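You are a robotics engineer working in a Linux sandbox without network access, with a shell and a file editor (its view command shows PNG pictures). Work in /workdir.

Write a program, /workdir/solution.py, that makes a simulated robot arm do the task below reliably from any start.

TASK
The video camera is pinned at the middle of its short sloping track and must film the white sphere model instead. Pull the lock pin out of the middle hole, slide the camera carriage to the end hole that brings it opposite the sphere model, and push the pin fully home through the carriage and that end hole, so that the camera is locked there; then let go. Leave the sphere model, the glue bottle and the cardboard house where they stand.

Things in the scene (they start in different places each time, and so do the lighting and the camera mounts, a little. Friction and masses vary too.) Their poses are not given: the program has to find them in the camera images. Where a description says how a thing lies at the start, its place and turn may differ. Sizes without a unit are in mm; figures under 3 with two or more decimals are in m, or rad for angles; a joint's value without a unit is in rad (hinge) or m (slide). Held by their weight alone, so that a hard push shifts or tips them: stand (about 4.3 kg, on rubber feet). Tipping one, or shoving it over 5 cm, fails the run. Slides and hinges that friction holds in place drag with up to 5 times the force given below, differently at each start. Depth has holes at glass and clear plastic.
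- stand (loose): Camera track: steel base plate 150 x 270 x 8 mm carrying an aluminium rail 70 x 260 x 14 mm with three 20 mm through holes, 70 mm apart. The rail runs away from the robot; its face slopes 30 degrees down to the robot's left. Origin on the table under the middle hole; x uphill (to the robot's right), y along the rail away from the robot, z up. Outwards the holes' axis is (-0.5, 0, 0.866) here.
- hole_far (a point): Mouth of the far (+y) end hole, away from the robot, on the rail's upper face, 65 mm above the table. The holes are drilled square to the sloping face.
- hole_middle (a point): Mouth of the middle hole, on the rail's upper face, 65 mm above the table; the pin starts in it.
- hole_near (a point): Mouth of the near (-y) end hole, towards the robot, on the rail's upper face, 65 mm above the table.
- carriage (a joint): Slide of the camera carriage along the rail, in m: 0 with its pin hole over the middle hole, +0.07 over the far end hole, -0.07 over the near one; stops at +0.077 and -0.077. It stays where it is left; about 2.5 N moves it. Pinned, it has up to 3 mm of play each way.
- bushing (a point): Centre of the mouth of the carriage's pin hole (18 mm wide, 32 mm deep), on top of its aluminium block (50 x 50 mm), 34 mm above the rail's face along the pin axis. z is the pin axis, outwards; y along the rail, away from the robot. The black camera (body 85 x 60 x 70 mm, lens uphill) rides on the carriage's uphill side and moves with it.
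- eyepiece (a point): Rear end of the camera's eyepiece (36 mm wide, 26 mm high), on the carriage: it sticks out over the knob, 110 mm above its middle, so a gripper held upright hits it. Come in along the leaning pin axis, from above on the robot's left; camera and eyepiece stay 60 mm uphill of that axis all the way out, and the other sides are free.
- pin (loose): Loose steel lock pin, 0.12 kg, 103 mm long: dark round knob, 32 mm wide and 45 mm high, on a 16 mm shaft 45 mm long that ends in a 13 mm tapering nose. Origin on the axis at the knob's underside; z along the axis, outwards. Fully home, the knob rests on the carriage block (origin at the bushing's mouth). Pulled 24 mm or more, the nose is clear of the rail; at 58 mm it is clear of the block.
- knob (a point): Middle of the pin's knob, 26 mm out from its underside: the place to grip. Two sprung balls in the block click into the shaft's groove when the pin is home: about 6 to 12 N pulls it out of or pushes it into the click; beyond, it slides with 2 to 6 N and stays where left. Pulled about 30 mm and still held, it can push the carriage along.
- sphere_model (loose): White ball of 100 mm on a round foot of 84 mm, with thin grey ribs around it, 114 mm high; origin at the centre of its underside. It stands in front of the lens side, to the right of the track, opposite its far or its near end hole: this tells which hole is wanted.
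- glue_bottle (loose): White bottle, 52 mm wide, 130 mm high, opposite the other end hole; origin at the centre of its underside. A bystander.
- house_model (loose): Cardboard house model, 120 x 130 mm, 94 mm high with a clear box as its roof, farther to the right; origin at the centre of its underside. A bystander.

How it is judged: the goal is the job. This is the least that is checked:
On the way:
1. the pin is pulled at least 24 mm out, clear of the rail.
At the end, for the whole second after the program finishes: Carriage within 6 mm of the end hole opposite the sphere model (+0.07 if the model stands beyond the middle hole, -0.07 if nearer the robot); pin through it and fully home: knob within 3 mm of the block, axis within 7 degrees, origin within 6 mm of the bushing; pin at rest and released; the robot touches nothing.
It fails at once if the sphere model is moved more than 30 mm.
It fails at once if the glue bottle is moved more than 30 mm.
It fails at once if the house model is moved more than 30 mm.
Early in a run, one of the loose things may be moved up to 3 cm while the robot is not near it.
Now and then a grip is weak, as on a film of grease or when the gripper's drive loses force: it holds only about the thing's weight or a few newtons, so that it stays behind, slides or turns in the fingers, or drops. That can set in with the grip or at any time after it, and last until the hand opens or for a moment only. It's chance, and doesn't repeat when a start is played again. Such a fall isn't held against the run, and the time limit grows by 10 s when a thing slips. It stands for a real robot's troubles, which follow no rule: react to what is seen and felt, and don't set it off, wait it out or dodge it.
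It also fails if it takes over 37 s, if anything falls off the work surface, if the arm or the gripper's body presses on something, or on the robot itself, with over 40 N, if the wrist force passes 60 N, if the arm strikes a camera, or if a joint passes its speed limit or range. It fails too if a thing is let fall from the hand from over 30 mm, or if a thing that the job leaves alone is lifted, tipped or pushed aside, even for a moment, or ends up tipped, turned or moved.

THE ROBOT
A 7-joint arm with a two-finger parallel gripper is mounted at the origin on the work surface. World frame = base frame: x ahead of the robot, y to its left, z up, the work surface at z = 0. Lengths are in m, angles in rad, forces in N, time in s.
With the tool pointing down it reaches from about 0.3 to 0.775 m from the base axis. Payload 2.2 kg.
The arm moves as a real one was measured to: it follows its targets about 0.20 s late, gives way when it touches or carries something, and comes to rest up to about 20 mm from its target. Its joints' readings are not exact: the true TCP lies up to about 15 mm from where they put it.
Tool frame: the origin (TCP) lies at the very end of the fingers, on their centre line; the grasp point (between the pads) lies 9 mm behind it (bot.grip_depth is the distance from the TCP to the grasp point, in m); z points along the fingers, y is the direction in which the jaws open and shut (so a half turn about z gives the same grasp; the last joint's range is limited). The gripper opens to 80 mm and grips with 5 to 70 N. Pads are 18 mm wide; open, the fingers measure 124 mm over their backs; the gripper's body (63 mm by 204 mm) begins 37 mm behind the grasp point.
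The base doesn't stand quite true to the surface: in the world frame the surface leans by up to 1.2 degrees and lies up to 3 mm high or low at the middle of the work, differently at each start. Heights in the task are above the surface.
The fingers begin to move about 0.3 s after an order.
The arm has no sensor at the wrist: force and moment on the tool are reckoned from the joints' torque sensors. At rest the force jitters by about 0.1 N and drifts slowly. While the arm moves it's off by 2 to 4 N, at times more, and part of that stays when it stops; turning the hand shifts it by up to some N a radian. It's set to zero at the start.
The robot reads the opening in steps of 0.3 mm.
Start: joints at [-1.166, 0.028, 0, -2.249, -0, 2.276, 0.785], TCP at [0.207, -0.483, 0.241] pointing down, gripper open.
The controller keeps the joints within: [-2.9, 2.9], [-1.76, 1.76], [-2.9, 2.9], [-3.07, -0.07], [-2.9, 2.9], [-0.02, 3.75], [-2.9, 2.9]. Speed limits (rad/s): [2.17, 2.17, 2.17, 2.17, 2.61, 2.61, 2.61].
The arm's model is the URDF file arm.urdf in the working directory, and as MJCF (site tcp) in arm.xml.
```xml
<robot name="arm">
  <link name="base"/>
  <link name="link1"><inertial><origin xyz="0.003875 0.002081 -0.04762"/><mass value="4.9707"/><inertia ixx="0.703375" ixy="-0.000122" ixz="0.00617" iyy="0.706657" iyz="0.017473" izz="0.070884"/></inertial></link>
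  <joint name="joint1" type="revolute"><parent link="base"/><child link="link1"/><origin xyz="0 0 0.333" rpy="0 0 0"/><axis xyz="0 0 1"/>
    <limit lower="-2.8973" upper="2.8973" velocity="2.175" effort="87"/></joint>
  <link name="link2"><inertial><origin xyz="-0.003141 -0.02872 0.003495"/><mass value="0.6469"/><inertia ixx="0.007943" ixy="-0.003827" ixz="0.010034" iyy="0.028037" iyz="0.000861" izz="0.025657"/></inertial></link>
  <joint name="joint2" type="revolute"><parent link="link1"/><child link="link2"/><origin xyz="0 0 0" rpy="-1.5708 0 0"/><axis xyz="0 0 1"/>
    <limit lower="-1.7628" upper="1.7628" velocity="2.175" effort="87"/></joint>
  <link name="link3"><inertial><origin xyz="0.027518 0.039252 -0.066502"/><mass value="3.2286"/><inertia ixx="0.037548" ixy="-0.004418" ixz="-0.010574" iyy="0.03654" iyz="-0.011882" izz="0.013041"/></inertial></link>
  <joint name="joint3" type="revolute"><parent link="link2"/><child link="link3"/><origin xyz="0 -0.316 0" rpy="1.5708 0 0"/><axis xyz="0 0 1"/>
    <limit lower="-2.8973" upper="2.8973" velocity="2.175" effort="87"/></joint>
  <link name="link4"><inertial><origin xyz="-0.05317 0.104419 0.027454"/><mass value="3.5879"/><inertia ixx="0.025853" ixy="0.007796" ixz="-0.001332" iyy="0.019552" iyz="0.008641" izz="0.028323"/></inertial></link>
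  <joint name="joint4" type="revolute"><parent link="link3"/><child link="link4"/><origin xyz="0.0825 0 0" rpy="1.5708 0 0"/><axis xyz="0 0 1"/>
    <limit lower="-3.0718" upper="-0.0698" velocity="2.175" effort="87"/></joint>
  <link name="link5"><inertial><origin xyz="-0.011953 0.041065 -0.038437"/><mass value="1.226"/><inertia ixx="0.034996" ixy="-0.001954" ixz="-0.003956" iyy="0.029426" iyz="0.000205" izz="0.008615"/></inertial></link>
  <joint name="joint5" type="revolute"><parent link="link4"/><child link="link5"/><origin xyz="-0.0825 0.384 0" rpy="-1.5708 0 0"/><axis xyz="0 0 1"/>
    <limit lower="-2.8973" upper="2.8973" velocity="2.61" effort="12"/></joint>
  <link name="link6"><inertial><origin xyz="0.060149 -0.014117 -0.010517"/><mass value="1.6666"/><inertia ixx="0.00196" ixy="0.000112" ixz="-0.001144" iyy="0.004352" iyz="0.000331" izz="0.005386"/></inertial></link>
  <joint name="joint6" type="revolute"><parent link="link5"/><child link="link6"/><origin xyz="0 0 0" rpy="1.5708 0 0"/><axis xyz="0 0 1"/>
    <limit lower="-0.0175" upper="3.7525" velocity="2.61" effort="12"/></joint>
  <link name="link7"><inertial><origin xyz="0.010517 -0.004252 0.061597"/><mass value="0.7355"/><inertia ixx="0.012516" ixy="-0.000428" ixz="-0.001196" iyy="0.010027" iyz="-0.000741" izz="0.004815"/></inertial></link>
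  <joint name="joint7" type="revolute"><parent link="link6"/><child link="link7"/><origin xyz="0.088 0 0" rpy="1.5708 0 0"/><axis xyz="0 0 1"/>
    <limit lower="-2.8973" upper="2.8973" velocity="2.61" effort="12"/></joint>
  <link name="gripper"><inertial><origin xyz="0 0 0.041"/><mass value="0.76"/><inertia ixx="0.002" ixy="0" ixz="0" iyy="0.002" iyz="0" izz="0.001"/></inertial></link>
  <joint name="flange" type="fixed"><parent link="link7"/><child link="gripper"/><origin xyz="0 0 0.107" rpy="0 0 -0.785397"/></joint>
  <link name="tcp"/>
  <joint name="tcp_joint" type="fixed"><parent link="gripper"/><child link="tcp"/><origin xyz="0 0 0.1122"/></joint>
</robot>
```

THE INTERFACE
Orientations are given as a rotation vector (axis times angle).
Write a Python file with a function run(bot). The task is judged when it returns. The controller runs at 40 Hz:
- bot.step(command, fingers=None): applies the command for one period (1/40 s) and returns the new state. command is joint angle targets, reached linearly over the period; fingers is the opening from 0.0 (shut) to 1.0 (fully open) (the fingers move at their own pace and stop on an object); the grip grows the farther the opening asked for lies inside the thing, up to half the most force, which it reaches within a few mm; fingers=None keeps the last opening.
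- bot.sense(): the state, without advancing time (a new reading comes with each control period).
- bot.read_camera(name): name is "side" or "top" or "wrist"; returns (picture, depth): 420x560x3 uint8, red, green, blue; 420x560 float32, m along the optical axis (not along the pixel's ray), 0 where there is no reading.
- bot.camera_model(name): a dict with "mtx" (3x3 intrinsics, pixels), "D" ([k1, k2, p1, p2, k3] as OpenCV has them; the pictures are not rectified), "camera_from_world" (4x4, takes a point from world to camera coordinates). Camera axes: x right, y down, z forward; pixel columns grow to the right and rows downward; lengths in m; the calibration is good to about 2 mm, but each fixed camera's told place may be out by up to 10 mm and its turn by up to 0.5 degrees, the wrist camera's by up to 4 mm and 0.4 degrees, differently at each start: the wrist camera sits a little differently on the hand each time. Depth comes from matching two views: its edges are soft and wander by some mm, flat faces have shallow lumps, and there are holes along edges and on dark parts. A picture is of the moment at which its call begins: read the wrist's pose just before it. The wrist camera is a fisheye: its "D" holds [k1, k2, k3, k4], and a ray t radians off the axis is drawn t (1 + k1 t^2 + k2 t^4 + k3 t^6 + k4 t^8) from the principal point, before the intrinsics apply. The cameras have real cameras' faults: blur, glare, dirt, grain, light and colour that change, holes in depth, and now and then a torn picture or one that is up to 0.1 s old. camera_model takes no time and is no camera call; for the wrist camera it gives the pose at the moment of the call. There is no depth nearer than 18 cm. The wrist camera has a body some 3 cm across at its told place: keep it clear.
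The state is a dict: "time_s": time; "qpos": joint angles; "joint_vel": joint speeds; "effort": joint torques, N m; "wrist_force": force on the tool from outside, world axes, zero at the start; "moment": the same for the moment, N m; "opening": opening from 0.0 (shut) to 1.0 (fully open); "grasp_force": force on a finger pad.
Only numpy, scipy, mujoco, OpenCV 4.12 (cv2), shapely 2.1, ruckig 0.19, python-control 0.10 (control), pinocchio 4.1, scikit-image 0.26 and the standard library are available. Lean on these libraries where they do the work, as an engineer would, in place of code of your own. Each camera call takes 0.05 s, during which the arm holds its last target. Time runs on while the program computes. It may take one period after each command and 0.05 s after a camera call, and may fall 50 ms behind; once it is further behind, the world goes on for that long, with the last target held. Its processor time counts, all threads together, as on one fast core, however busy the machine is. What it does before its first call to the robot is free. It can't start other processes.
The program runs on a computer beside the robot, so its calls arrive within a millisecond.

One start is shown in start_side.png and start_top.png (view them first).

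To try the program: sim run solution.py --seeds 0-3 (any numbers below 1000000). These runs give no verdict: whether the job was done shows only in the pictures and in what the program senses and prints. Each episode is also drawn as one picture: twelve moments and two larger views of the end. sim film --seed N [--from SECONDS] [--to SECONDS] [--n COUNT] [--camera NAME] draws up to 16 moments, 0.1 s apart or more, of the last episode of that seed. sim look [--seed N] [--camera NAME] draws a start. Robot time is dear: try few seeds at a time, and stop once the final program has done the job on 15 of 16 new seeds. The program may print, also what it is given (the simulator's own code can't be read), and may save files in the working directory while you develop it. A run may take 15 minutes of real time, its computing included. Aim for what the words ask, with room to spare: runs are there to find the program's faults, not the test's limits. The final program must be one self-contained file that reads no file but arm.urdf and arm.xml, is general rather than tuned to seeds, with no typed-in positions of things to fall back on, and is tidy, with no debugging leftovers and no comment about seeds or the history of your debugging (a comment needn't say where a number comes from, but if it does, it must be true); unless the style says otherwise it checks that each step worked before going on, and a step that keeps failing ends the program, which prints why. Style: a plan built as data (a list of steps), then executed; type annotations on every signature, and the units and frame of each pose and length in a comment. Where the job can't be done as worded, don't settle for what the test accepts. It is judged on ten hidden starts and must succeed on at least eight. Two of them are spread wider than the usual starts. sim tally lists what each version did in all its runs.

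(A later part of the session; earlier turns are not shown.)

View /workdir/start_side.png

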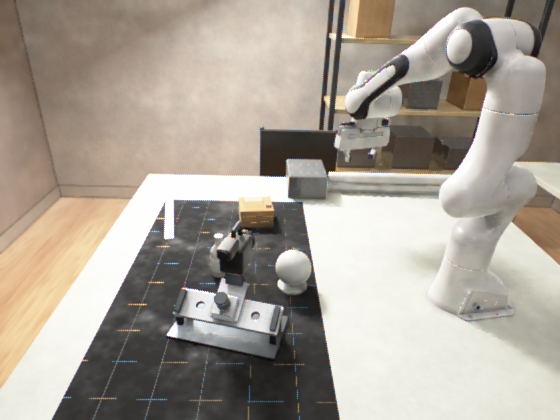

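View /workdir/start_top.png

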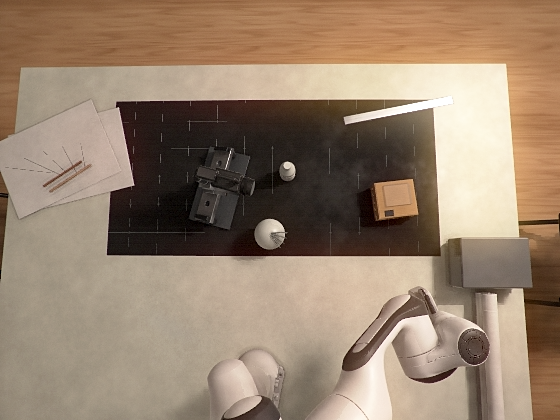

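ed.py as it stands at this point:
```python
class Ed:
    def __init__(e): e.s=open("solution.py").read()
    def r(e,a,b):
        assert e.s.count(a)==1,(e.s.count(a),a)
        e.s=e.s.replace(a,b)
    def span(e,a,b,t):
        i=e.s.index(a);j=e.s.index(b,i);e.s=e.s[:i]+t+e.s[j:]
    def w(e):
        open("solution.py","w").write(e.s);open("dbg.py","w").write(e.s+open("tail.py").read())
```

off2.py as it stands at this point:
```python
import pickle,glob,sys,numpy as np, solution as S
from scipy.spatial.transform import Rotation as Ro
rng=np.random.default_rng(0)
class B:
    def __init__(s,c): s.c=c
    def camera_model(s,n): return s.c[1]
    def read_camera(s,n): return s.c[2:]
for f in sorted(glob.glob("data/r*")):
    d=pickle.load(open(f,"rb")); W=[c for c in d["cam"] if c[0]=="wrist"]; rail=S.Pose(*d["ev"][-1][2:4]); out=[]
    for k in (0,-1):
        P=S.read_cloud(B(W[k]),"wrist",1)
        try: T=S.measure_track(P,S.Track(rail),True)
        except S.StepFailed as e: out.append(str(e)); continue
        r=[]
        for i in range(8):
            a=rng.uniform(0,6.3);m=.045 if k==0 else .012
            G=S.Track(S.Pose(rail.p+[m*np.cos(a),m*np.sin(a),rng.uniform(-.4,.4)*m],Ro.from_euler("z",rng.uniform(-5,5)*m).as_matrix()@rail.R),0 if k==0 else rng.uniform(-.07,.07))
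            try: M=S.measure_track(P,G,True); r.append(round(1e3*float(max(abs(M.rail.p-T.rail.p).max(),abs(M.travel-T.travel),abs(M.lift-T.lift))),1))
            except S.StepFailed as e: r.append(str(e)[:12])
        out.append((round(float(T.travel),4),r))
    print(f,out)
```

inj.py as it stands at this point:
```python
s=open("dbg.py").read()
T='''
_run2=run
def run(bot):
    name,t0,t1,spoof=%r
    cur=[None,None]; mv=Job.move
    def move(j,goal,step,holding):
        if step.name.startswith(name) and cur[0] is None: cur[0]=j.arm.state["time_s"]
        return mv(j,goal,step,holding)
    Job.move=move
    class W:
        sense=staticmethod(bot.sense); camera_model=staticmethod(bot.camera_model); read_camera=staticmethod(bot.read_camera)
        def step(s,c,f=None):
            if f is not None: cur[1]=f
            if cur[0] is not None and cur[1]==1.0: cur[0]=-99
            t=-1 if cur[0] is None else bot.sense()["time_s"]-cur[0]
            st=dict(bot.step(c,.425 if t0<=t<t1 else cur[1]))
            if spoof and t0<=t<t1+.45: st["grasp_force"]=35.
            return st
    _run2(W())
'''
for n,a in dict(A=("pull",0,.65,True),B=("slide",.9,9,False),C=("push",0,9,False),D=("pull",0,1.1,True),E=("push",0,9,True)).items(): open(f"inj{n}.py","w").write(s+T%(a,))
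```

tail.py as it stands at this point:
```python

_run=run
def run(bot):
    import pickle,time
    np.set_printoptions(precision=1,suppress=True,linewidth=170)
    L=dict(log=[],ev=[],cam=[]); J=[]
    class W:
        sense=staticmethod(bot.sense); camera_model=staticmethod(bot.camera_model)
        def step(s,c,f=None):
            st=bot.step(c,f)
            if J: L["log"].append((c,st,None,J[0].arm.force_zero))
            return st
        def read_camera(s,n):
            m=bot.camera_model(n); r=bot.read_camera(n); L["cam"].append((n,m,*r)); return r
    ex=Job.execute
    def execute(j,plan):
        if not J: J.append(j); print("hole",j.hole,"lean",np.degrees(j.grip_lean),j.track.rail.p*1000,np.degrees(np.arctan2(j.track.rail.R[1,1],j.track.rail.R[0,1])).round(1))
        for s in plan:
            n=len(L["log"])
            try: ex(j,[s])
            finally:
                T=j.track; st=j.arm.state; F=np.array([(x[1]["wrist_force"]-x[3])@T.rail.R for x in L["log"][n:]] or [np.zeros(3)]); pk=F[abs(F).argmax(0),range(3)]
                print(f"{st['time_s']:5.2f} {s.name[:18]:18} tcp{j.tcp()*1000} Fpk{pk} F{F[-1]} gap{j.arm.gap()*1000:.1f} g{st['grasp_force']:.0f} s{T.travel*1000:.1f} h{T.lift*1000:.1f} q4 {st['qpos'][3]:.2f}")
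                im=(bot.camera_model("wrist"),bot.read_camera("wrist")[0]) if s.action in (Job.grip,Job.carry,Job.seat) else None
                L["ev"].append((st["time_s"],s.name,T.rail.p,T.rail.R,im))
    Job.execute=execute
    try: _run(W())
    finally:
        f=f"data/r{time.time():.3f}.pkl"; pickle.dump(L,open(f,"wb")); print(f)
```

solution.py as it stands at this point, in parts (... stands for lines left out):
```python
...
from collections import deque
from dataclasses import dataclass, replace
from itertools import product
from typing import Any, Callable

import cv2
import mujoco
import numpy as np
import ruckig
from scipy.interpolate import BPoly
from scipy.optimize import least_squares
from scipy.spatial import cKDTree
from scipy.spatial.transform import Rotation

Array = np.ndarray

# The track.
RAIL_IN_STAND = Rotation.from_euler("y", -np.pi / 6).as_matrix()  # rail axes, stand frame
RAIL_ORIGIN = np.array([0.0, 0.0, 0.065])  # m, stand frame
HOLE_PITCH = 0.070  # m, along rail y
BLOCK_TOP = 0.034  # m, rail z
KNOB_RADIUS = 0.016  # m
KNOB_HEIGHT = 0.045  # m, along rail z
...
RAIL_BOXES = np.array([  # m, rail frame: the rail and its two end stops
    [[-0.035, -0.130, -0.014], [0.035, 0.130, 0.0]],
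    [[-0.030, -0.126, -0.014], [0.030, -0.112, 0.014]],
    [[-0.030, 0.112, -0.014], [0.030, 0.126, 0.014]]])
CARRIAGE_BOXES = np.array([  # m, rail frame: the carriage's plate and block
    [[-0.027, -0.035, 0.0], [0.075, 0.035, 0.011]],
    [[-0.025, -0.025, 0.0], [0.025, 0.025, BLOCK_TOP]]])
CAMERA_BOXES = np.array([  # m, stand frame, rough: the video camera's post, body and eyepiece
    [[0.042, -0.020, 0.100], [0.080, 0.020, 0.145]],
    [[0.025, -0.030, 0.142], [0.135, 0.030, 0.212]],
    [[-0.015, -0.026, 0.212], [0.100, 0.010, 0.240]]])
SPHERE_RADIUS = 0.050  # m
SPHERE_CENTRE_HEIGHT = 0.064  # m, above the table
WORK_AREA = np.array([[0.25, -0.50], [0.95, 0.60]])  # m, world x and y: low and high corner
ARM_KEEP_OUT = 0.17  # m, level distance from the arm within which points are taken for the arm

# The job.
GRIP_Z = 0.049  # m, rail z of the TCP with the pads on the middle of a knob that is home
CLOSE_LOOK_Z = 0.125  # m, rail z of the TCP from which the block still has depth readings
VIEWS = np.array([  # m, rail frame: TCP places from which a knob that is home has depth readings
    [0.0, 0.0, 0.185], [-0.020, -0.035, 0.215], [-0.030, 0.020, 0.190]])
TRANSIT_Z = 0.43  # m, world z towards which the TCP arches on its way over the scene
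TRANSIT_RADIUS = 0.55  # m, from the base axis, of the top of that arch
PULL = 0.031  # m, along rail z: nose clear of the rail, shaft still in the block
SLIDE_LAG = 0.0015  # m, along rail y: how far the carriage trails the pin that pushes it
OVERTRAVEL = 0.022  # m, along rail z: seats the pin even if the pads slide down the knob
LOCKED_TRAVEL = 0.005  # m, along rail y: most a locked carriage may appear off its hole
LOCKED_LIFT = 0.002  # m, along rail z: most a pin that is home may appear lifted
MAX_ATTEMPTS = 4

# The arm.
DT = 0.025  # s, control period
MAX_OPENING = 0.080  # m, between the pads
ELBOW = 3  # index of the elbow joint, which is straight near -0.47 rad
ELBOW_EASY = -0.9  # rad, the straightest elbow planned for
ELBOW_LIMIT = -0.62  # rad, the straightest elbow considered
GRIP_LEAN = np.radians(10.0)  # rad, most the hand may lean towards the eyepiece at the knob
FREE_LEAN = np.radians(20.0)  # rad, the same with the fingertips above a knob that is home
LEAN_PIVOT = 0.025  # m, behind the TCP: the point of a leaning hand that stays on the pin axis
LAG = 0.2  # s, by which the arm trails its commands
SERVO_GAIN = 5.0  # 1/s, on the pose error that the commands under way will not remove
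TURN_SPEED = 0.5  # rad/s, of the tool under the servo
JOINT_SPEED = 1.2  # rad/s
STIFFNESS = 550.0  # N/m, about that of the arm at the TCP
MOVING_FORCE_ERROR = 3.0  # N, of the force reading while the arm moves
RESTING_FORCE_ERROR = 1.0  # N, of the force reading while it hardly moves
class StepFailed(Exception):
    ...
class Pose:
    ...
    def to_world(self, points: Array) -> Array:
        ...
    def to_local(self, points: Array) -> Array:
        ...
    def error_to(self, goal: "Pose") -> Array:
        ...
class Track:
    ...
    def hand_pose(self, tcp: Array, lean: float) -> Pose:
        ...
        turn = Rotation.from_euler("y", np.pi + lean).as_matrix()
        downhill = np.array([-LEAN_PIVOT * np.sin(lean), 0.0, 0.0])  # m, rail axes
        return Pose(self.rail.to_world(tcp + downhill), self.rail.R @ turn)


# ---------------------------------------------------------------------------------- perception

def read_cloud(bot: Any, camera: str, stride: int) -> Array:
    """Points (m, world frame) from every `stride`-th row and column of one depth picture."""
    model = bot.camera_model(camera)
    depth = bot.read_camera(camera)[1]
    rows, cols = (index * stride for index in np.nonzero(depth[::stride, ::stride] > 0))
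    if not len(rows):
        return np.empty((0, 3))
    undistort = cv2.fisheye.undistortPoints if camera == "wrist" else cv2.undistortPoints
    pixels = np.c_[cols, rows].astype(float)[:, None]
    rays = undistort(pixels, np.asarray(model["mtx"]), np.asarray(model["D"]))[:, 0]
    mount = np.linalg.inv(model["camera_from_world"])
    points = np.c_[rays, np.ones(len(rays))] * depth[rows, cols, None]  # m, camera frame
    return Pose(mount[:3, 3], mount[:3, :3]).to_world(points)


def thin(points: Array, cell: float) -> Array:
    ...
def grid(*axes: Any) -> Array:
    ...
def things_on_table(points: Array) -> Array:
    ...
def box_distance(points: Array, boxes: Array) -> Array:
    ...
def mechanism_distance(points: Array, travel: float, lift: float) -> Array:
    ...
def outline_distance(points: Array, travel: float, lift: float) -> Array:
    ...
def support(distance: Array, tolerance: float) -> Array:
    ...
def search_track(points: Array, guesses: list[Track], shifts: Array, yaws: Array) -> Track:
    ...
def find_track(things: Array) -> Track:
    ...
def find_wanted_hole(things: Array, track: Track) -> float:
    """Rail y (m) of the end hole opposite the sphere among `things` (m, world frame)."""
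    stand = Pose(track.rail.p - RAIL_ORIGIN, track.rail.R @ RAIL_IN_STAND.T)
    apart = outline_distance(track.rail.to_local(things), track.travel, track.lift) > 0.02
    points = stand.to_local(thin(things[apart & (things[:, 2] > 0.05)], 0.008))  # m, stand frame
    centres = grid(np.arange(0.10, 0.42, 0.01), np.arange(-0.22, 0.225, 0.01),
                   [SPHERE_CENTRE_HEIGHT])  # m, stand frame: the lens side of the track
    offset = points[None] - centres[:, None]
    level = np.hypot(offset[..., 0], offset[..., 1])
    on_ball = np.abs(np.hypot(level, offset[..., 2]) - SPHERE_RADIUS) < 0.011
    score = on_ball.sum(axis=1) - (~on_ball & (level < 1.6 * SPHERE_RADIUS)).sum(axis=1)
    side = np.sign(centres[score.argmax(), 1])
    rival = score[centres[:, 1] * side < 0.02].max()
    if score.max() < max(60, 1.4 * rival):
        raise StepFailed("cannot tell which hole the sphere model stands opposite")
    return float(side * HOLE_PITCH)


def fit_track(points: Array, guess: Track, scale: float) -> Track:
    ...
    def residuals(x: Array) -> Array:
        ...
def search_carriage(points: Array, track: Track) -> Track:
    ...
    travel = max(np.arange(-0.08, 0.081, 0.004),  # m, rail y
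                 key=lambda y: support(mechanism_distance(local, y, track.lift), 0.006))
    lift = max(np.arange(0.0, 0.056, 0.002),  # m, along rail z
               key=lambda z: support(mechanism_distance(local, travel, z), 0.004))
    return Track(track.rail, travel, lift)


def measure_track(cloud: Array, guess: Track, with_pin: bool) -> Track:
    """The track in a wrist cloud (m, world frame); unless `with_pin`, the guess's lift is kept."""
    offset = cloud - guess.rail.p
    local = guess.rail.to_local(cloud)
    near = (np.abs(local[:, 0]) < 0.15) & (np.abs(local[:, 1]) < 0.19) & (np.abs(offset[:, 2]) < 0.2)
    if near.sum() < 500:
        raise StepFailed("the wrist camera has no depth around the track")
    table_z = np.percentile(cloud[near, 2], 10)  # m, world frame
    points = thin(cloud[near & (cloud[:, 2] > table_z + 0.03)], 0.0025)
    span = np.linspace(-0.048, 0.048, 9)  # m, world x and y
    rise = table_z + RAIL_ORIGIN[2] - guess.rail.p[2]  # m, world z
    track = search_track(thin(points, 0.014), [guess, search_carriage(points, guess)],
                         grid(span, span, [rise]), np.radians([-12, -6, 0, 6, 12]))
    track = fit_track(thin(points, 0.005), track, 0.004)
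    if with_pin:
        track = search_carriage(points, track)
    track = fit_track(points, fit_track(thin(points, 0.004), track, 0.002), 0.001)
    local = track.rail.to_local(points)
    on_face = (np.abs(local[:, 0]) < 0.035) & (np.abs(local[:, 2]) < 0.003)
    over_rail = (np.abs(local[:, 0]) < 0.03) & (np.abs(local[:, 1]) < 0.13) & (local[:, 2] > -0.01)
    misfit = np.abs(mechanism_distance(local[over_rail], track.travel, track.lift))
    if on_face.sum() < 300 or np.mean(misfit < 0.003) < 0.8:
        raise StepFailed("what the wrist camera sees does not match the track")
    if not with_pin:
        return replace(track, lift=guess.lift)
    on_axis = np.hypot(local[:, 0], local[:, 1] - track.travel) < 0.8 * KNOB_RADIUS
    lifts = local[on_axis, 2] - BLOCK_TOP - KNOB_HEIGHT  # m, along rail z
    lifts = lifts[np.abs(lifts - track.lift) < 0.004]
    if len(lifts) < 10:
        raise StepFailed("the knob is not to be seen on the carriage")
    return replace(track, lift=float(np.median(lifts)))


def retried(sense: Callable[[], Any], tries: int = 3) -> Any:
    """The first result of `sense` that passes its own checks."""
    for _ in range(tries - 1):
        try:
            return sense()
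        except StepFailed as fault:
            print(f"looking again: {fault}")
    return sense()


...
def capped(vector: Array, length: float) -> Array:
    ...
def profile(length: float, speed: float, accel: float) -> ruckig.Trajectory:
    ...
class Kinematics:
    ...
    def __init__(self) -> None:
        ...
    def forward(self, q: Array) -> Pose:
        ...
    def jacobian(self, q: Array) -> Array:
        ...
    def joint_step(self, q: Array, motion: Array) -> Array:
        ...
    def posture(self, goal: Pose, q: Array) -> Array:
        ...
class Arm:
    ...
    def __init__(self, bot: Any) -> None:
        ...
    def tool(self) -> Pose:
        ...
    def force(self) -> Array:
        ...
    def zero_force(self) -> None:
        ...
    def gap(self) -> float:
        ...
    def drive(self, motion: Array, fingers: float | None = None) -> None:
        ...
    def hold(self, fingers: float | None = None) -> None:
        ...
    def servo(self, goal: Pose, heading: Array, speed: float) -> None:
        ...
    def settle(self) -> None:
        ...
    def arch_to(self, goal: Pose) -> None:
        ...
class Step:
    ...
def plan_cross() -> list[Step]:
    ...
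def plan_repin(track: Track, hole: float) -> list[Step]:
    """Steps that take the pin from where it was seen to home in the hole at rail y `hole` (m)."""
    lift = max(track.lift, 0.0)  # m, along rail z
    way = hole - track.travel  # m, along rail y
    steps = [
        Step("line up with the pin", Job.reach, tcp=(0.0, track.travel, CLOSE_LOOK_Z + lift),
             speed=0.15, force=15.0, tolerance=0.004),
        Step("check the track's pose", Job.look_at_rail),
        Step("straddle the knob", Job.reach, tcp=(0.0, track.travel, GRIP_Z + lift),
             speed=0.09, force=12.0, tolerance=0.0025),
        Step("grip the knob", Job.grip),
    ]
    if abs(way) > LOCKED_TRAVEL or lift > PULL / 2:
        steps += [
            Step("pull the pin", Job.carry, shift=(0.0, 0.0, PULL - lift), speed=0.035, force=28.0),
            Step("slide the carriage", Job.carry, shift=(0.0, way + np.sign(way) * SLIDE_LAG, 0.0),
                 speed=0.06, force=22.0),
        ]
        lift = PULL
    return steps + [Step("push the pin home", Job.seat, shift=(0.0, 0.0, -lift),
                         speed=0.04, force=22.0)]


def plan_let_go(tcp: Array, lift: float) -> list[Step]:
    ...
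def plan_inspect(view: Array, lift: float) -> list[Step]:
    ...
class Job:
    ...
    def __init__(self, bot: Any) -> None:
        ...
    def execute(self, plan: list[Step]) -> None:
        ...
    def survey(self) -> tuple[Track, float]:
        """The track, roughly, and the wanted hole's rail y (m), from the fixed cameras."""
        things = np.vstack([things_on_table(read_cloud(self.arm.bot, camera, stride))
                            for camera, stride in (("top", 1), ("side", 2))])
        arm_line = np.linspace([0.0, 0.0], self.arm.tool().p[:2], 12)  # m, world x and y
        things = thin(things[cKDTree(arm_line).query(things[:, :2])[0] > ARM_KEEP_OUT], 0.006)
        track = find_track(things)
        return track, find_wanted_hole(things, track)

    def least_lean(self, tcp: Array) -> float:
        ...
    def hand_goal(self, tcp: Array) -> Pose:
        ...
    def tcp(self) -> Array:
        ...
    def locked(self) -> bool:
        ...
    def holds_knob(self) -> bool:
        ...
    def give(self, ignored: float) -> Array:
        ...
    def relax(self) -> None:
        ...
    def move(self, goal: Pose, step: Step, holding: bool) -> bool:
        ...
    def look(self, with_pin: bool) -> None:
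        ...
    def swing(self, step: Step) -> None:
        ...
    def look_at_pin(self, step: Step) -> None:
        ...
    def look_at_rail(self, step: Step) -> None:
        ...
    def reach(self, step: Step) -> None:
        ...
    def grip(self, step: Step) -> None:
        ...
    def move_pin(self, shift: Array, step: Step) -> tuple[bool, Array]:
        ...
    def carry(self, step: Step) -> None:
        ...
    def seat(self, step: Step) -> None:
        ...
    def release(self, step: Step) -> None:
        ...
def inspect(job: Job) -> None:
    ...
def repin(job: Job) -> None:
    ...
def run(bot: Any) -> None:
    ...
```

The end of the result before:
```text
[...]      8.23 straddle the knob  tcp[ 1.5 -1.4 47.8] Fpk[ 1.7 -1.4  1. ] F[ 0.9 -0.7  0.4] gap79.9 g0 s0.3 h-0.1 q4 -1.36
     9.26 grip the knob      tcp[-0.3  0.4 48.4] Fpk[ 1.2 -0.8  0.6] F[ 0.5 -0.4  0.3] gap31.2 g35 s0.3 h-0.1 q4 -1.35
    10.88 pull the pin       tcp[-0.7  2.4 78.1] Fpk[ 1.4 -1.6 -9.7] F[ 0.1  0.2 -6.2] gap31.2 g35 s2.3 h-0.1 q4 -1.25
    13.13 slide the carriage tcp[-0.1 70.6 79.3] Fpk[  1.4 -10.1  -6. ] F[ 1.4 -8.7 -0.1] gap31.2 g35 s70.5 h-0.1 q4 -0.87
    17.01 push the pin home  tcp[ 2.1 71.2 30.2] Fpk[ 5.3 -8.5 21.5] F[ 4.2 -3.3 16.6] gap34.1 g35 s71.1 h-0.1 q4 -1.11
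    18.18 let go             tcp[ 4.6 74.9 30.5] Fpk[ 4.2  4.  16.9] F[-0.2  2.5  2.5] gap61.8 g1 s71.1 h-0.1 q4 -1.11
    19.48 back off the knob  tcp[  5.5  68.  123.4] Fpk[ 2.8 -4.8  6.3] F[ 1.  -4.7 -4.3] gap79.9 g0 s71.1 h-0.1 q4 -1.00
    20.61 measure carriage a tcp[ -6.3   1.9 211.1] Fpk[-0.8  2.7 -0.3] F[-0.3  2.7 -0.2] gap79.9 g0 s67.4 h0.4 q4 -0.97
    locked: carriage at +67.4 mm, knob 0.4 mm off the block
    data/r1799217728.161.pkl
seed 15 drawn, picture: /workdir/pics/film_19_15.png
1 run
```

```bash
cd /workdir; sim film --seed 8 --from 9 --to 12 --n 4 --camera side; cat > v5.py <<'E'
import pickle,glob,cv2,numpy as np,solution as S
from scipy.ndimage import gaussian_filter
def samp(im,P):
    m,img=im;T=np.array(m["camera_from_world"]);c=P.reshape(-1,3)@T[:3,:3].T+T[:3,3]
    px=cv2.fisheye.projectPoints(c[None],np.zeros(3),np.zeros(3),np.array(m["mtx"]),np.array(m["D"]))[0].reshape(*P.shape[:2],2).astype(np.float32)
    return cv2.remap(img.mean(2).astype(np.float32),px,None,cv2.INTER_LINEAR)
def drift(a,b,m):
    a,b=(gaussian_filter(np.log(i+20),1.2,order=(1,0)) for i in (a,b));r=cv2.matchTemplate(b,a[m:-m],cv2.TM_CCOEFF_NORMED)[:,0];return int(r.argmax()-m),round(float(r.max()),2),round(float(r[m-4:m+5].max()),2)
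K=[];R=[]
for f in sorted(glob.glob("data/r*")):
    d=pickle.load(open(f,"rb"));E=[e for e in d["ev"] if e[4]];rail=S.Pose(*E[0][2:4])
    z,a=np.meshgrid(np.arange(-20+14,20+46)*1e-3,np.linspace(-.8,.8,25),indexing="ij");P=rail.to_world(np.stack([-.016*np.cos(a),.016*np.sin(a),.034+z],-1))
    k=[samp((E[0][4][0],e[4][1]),P) for e in E[:3]]
    cp=lambda e:rail.to_local(np.linalg.inv(e[4][0]["camera_from_world"])[:3,3]);sg=-np.sign(cp(E[2])[1]-cp(E[1])[1])
    y,x=np.meshgrid(np.arange(30,160)*1e-3*sg,np.arange(-25,26)*1e-3,indexing="ij");P=rail.to_world(np.stack([x,y,0*x+.005],-1));r=[samp(e[4],P) for e in E[:3]]
    print(f,"knob",drift(k[0],k[1],20),drift(k[0],k[2],20),"rail",drift(r[0],r[1],25),drift(r[1],r[2],25),"stand moved",(rail.to_local(d["ev"][-1][2])*1e3).round(1))
    K.append(cv2.normalize(np.vstack(k),None,0,255,cv2.NORM_MINMAX));R.append(np.vstack(r))
cv2.imwrite("b.png",np.vstack([cv2.resize(np.hstack(K),(1400,600)),cv2.resize(np.hstack(R),(1400,700))]))
E
python3 v5.py
```

View /workdir/b.png

```text
picture: /workdir/pics/part_0_8.png
data/r1799216945.201.pkl knob (0, 0.98, 0.98) (0, 0.96, 0.96) rail (1, 0.89, 0.89) (-2, 0.75, 0.75) stand moved [1.4 0.8 0.2]
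data/r1799216946.366.pkl knob (0, 0.96, 0.96) (0, 0.98, 0.98) rail (0, 0.82, 0.82) (-3, 0.82, 0.82) stand moved [ 1.1  1.1 -0.1]
data/r1799217288.752.pkl knob (0, 0.92, 0.92) (0, 0.92, 0.92) rail (1, 0.89, 0.89) (-4, 0.67, 0.67) stand moved [1.3 0.5 0.3]
data/r1799217289.038.pkl knob (0, 0.97, 0.97) (0, 0.9, 0.9) rail (0, 0.84, 0.84) (-3, 0.8, 0.8) stand moved [1.5 0.9 0.2]
data/r1799217289.507.pkl knob (0, 0.97, 0.97) (0, 0.9, 0.9) rail (-1, 0.86, 0.86) (-1, 0.68, 0.68) stand moved [ 0.8  1.2 -0. ]
data/r1799217291.392.pkl knob (0, 0.98, 0.98) (-1, 0.9, 0.9) rail (-1, 0.86, 0.86) (-3, 0.68, 0.68) stand moved [ 1.1  1.  -0. ]
data/r1799217522.693.pkl knob (-17, 0.95, -0.02) (-19, 0.7, -0.03) rail (1, 0.89, 0.89) (4, 0.14, 0.14) stand moved [  5.6 -45.9  -1.7]
data/r1799217582.401.pkl knob (0, 0.99, 0.99) (-3, 0.31, 0.31) rail (-1, 0.84, 0.84) (-4, 0.67, 0.67) stand moved [1.  0.3 0. ]
data/r1799217632.670.pkl knob (0, 0.97, 0.97) (0, 0.95, 0.95) rail (0, 0.88, 0.88) (-3, 0.85, 0.85) stand moved [ 1.1  1.1 -0.1]
data/r1799217685.675.pkl knob (20, 0.22, 0.06) (20, 0.15, 0.08) rail (1, 0.94, 0.94) (0, 0.99, 0.99) stand moved [1.  1.1 0. ]
data/r1799217728.161.pkl knob (0, 0.97, 0.97) (0, 0.95, 0.95) rail (-1, 0.9, 0.9) (0, 0.73, 0.73) stand moved [ 2.5  0.5 -0.3]
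[ WARN:0@1.255] global loadsave.cpp:1063 imwrite_ Unsupported depth image for selected encoder is fallbacked to CV_8U.
```

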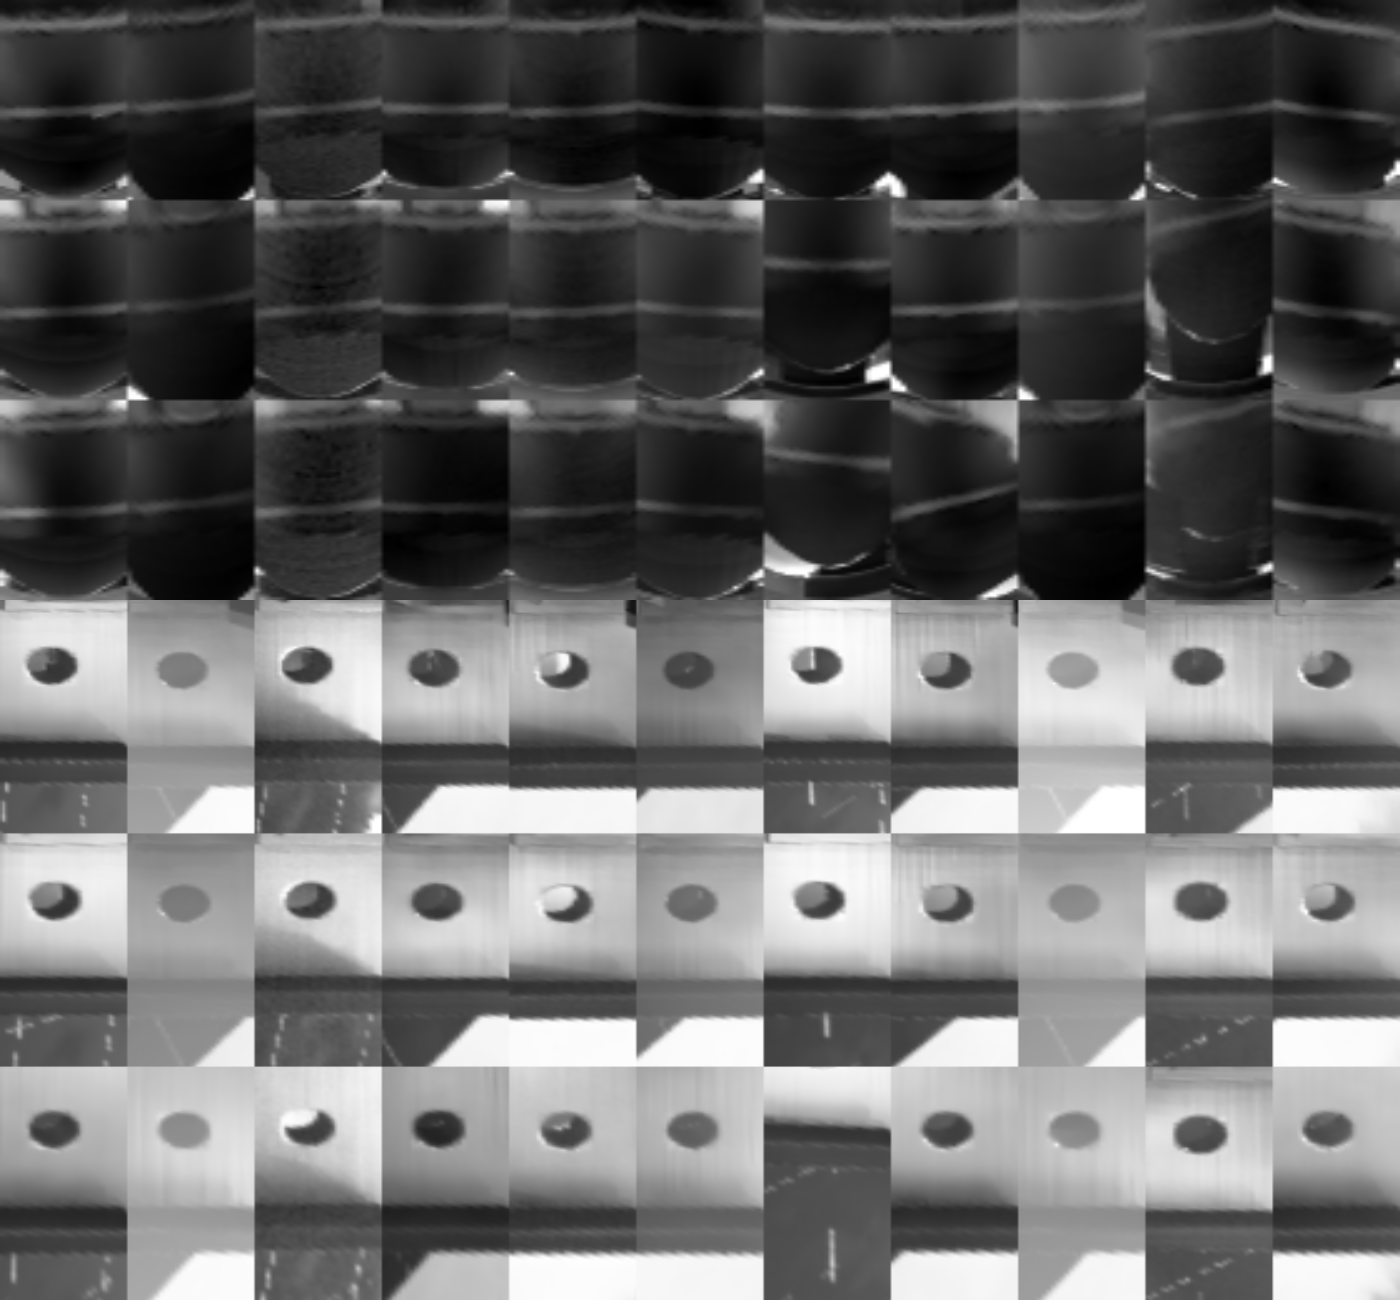

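```bash
cd /workdir; sed -i 's/(Job.grip,Job.carry,Job.seat)/()/' tail.py; python3 - <<'E'
from ed import Ed
e=Ed()
e.r("from scipy.optimize","from scipy.ndimage import gaussian_filter\nfrom scipy.optimize")
e.r("def retried(",'''def knob_pixels(model: dict[str, Any], track: Track) -> Array:
    """Wrist camera pixels that unwrap the knob's downhill side, a row to each mm along the pin."""
    along, around = np.meshgrid(np.arange(0.010, KNOB_HEIGHT + 0.004, 0.001),  # m, from underside
                                np.linspace(-0.8, 0.8, 25), indexing="ij")  # rad, from downhill
    surface = np.stack([-KNOB_RADIUS * np.cos(around), track.travel + KNOB_RADIUS * np.sin(around),
                        BLOCK_TOP + track.lift + along], axis=-1)  # m, rail frame
    points = camera_pose(model).to_local(track.rail.to_world(surface))  # m, camera frame
    pixels = cv2.fisheye.projectPoints(points.reshape(1, -1, 3), np.zeros(3), np.zeros(3),
                                       np.asarray(model["mtx"]), np.asarray(model["D"]))[0]
    return pixels.reshape(*along.shape, 2).astype(np.float32)


def read_knob_edges(bot: Any, pixels: Array) -> Array:
    """The edges that ring the held knob, from the median of three wrist pictures at `pixels`."""
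    strips = [cv2.remap(bot.read_camera("wrist")[0], pixels, None, cv2.INTER_LINEAR).mean(axis=2)
              for _ in range(3)]
    brightness = np.log(np.median(strips, axis=0) + 20.0)
    return gaussian_filter(brightness, (1.2, 2.0), order=(1, 0)).astype(np.float32)


def retried(''')
e.r("def read_cloud(",'''def camera_pose(model: dict[str, Any]) -> Pose:
    """World pose of a camera, from its model."""
    mount = np.linalg.inv(model["camera_from_world"])
    return Pose(mount[:3, 3], mount[:3, :3])


def read_cloud(''')
e.r("""[:, 0]
    mount = np.linalg.inv(model["camera_from_world"])
""","[:, 0]\n")
e.r("Pose(mount[:3, 3], mount[:3, :3]).to_world(points)","camera_pose(model).to_world(points)")
e.r('"pull the pin", Job.carry','"pull the pin", Job.pull')
e.r("    def seat(",'''    def pull(self, step: Step) -> None:
        """Draw the pin out, and see that the knob has not slid in the fingers.

        Force cannot tell: a pin still in the rail drags the stand nearly as easily as a stiff
        carriage slides.
        """
        pixels = knob_pixels(self.arm.bot.camera_model("wrist"), self.track)
        before = read_knob_edges(self.arm.bot, pixels)
        self.carry(step)
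        for _ in range(round(0.25 / DT)):  # gives the stand its full weight back
            self.relax()
        after = read_knob_edges(self.arm.bot, pixels)
        rows = round(1000 * MAX_SLIP)
        match = cv2.matchTemplate(after, before[rows:-rows], cv2.TM_CCOEFF_NORMED).max()
        if match < 0.55:
            raise StepFailed("the knob slid in the fingers")

    def seat(''')
e.r("PULL = 0.031  # m, along rail z: nose clear of the rail, shaft still in the block\n","PULL = 0.032  # m, along rail z: nose clear of the rail, shaft still in the block\nMAX_SLIP = 0.003  # m, along rail z: slip in the fingers that still leaves the nose clear\n")
e.r("def measure_track(",'''def search_rail_ends(points: Array, track: Track) -> Track:
    """The track with its rail moved lengthwise under the carriage to fit points (m, world)."""
    local = track.rail.to_local(points)  # m, rail frame
    shift = max(np.arange(-0.04, 0.041, 0.004), key=lambda y: support(  # m, along rail y
        mechanism_distance(local - [0.0, y, 0.0], track.travel - y, track.lift), 0.004))
    rail = Pose(track.rail.to_world(np.array([0.0, shift, 0.0])), track.rail.R)
    return Track(rail, track.travel - shift, track.lift)


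def measure_track(''')
e.r("    track = fit_track(points, fit_track(thin(points, 0.004), track, 0.002), 0.001)\n","""    track = fit_track(sparse, search_rail_ends(sparse, track), 0.002)
    track = fit_track(points, track, 0.001)
""")
e.r("    track = fit_track(thin(points, 0.005), track, 0.004)\n","    sparse = thin(points, 0.0045)\n    track = fit_track(sparse, track, 0.004)\n")
e.r("[[0.25, -0.50]","[[0.15, -0.50]")
e.r("ARM_KEEP_OUT = 0.17  # m, level distance from the arm within which points are taken for the arm","ARM_KEEP_OUT = 0.15  # m, level distance from base or TCP within which points count as the robot")
e.r("arm_line = np.linspace([0.0, 0.0], self.arm.tool().p[:2], 12)","robot = np.array([[0.0, 0.0], self.arm.tool().p[:2]])")
e.r("cKDTree(arm_line)","cKDTree(robot)")
e.r("tolerance=0.0025","tolerance=0.003")
e.w()
s=open("dbg.py").read().replace("        if match <","        print('match',match)\n        if match <").replace("    if score.max() <","    print('sphere',score.max(),rival,centres[score.argmax()]*1e3)\n    if score.max() <")
open("dbg.py","w").write(s)
E
OMP_NUM_THREADS=1 python3 off2.py; cat > off3.py <<'E'
import pickle,glob,numpy as np,dbg as S
for f in sorted(glob.glob("data/r*")):
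    d=pickle.load(open(f,"rb"));C={c[0]:c for c in d["cam"][:2]}
    class B:
        camera_model=lambda s,n:C[n][1];read_camera=lambda s,n:C[n][2:];sense=lambda s:d["log"][0][1]
    j=S.Job(B())
    if "7522" in f:
        C["wrist"]=[c for c in d["cam"] if c[0]=="wrist"][2];T=S.measure_track(S.read_cloud(B(),"wrist",1),S.Track(S.Pose(*d["ev"][6][2:4]),-.07),True);print(T.travel,T.lift)
E
python3 off3.py; python3 inj.py; sim run injA.py --seeds 8 | cut -c1-150
```

```text
data/r1799216945.201.pkl [(0.0003, [0.0, 0.0, 0.0, 0.0, 0.0, 0.0, 0.0, 0.0]), (-0.0689, [0.0, 0.0, 0.0, 0.0, 0.0, 0.0, 0.0, 0.0])]
data/r1799216946.366.pkl [(0.0, [0.0, 0.0, 0.0, 0.0, 0.0, 0.0, 0.0, 0.0]), (0.0726, [0.0, 0.0, 0.0, 0.0, 0.0, 0.0, 0.0, 0.0])]
data/r1799217288.752.pkl [(0.0003, [0.0, 0.0, 0.0, 0.0, 0.0, 0.0, 0.0, 0.0]), (-0.0686, [0.0, 0.0, 0.0, 0.0, 0.0, 0.0, 0.0, 0.0])]
data/r1799217289.038.pkl [(-0.0002, [0.0, 0.0, 0.0, 0.0, 0.0, 0.0, 0.0, 0.0]), (0.0698, [0.0, 0.0, 0.0, 0.0, 0.0, 0.0, 0.0, 0.0])]
data/r1799217289.507.pkl [(0.0001, [0.0, 0.0, 0.0, 0.0, 0.0, 0.0, 0.0, 0.0]), (0.0688, [0.0, 0.0, 0.0, 0.0, 0.0, 0.0, 0.0, 0.0])]
data/r1799217291.392.pkl [(0.0001, [0.0, 0.0, 0.0, 0.0, 0.0, 0.0, 0.0, 0.0]), (0.0677, [0.0, 0.0, 0.0, 0.0, 0.0, 0.0, 0.0, 0.0])]
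data/r1799217522.693.pkl [(0.0003, [0.0, 0.2, 0.0, 0.0, 13.3, 0.0, 0.0, 0.0]), (-0.069, [0.0, 0.0, 0.0, 0.0, 0.0, 0.0, 0.0, 0.0])]
data/r1799217582.401.pkl [(-0.0004, [0.0, 0.0, 0.0, 0.0, 0.0, 0.0, 0.0, 0.0]), (0.069, [0.0, 0.0, 0.0, 0.0, 0.0, 0.0, 0.0, 0.0])]
data/r1799217632.670.pkl [(0.0002, [0.0, 0.0, 0.0, 0.0, 0.0, 0.0, 0.0, 0.0]), (0.069, [0.0, 0.0, 0.0, 0.0, 0.0, 0.0, 0.0, 0.0])]
data/r1799217685.675.pkl [(0.0005, [0.0, 0.0, 0.0, 0.0, 0.0, 0.0, 0.0, 0.0]), (-0.0714, [0.0, 0.0, 0.0, 0.0, 0.0, 0.0, 0.0, 0.0])]
data/r1799217728.161.pkl [(-0.0001, [0.0, 0.0, 0.0, 0.0, 0.0, 0.0, 0.0, 0.0]), (0.0674, [0.0, 0.0, 0.0, 0.0, 0.0, 0.0, 0.0, 0.0])]
sphere 350 52 [ 240. -120.   64.]
sphere 249 23 [230. 100.  64.]
sphere 354 62 [ 260. -130.   64.]
sphere 265 55 [220. 120.  64.]
sphere 317 38 [220.  90.  64.]
sphere 268 36 [250. 120.  64.]
sphere 304 58 [ 230. -130.   64.]
-0.011819222272701253 0.021768704718735585
sphere 254 35 [220. 130.  64.]
sphere 249 23 [230. 100.  64.]
sphere 295 58 [ 230. -130.   64.]
sphere 271 39 [230. 100.  64.]
seed 8: ran (26.15 s, 0.35 s of it while the program computed)
  peaks (forces smoothed over 0.04 s; joint_speed as a share of its limit): {'wrist_N': 25.04, 'joint_speed': 0.44}
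  printed:
    sphere 304 58 [ 230. -130.   64.]
    hole -0.07 lean 0.0 [587.6 131.6  65. ] 0.0
     3.62 cross to the track tcp[ -3.8  -5.2 189.4] Fpk[-6.7  6.5  4.7] F[-4.6  3.9  1.1] gap79.9 g0 s0.0 h0.0 q4 -1.62
     3.62 go to the viewpoin tcp[ -3.8  -5.2 189.4] Fpk[0. 0. 0.] F[0. 0. 0.] gap79.9 g0 s0.0 h0.0 q4 -1.62
     3.74 measure carriage a tcp[  3.8  -7.2 173.9] Fpk[-0.3 -0.1 -0.2] F[-0.3  0.  -0. ] gap79.9 g0 s0.1 h0.1 q4 -1.62
     4.53 line up with the p tcp[  0.   -0.8 128.6] Fpk[-0.7  1.1  1.9] F[-0.1  0.7  0.6] gap79.9 g0 s0.1 h0.1 q4 -1.68
     4.80 check the track's  tcp[  0.6   0.7 126.8] Fpk[0.2 0.4 1.7] F[-0.1  0.1  1.5] gap79.9 g0 s0.0 h0.1 q4 -1.69
     6.20 straddle the knob  tcp[-0.2 -0.7 52. ] Fpk[ 1.3  0.8 -1.3] F[ 1.2  0.3 -0.8] gap79.9 g0 s0.0 h0.1 q4 -1.79
     7.22 grip the knob      tcp[-0.1 -0.3 51.3] Fpk[ 1.3 -1.1 -1. ] F[ 0.  -0.1  0.1] gap31.2 g35 s0.0 h0.1 q4 -1.79
    match -0.034328546
     9.25 pull the pin       tcp[-0.6  1.8 86.3] Fpk[ -2.7   3.3 -11.8] F[-2.   3.1 -4.3] gap31.2 g34 s2.1 h0.1 q4 -1.75
    10.05 let go             tcp[ 0.7  0.3 87. ] Fpk[-2.1  3.8 -4.8] F[-0.9  0.9 -0.9] gap61.8 g0 s2.1 h0.1 q4 -1.74
    10.65 back off the knob  tcp[ -2.3   3.3 117.4] Fpk[ 0.7 -0.9 -0.9] F[ 0.5 -0.7  0.7] gap79.9 g0 s2.1 h0.1 q4 -1.69
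    11.35 go to the viewpoin tcp[  1.4  -5.7 206.3] Fpk[-1.8 -0.8 -2.1] F[-0.9 -0.6  0.5] gap79.9 g0 s2.1 h0.1 q4 -1.58
    11.68 measure carriage a tcp[  1.6  -6.8 212.7] Fpk[-1.6 -0.8 -1.4] F[-1.1 -0.3 -1.3] gap79.9 g0 s0.9 h24.0 q4 -1.56
    attempt 1 failed: pull the pin: the knob slid in the fingers
    12.53 line up with the p tcp[ -0.9  -1.3 151.9] Fpk[ 1.7 -1.2  2.5] F[1.4 0.1 1.7] gap79.9 g0 s0.9 h24.0 q4 -1.64
    12.86 check the track's  tcp[  0.1   1.5 150.8] Fpk[1.6 0.2 2.4] F[1.5 0.1 2.1] gap79.9 g0 s0.7 h24.0 q4 -1.64
    14.26 straddle the knob  tcp[-0.1 -0.1 75.8] Fpk[-2.  -0.9  0.8] F[-1.7 -0.1  0.2] gap79.9 g0 s0.7 h24.0 q4 -1.76
    15.28 grip the knob      tcp[-0.   0.3 74.9] Fpk[-1.7 -1.1  0.3] F[0.  0.4 0.1] gap30.9 g35 s0.7 h24.0 q4 -1.76
    match 0.9954794
    17.23 pull the pin       tcp[-0.3  1.5 82.5] Fpk[ 0.7 -1.4 -5.1] F[ 0.3 -0.6 -3.3] gap30.9 g35 s2.0 h24.0 q4 -1.75
    19.36 slide the carriage tcp[  0.6 -70.7  84.4] Fpk[-0.8 14.2 -6.7] F[-0.4 12.1 -0.5] gap30.9 g35 s-70.3 h24.0 q4 -2.01
    21.28 push the pin home  tcp[  2.6 -71.6  51.9] Fpk[ 6.2 12.2 23. ] F[ 5.9 -1.3 23. ] gap30.9 g35 s-71.1 h24.0 q4 -2.06
    22.53 let go             tcp[  8.2 -78.9  45.9] Fpk[ 5.9  4.1 24.4] F[ 0.4 -0.2 -0.7] gap61.2 g0 s-71.1 h24.0 q4 -2.06
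    23.18 back off the knob  tcp[  2.4 -72.4  86.2] Fpk[ 1.8 -1.1 -1.6] F[ 0.5 -0.1  0.4] gap79.9 g0 s-71.1 h24.0 q4 -2.01
    24.21 go to the viewpoin tcp[ -1.5  -8.9 177.9] Fpk[ 1.7 -1.2 -2.6] F[ 0.8 -0.6 -1. ] gap79.9 g0 s-71.1 h24.0 q4 -1.63
    24.71 measure carriage a tcp[ -5.7  -1.7 180.3] Fpk[ 0.9 -0.8 -1.3] F[ 0.9 -0.3 -1. ] gap79.9 g0 s-71.1 h0.3 q4 -1.59
    locked: carriage at -71.1 mm, knob 0.3 mm off the block
    data/r1799218029.257.pkl
seed 8 drawn, picture: /workdir/pics/film_20_8.png
1 run
```

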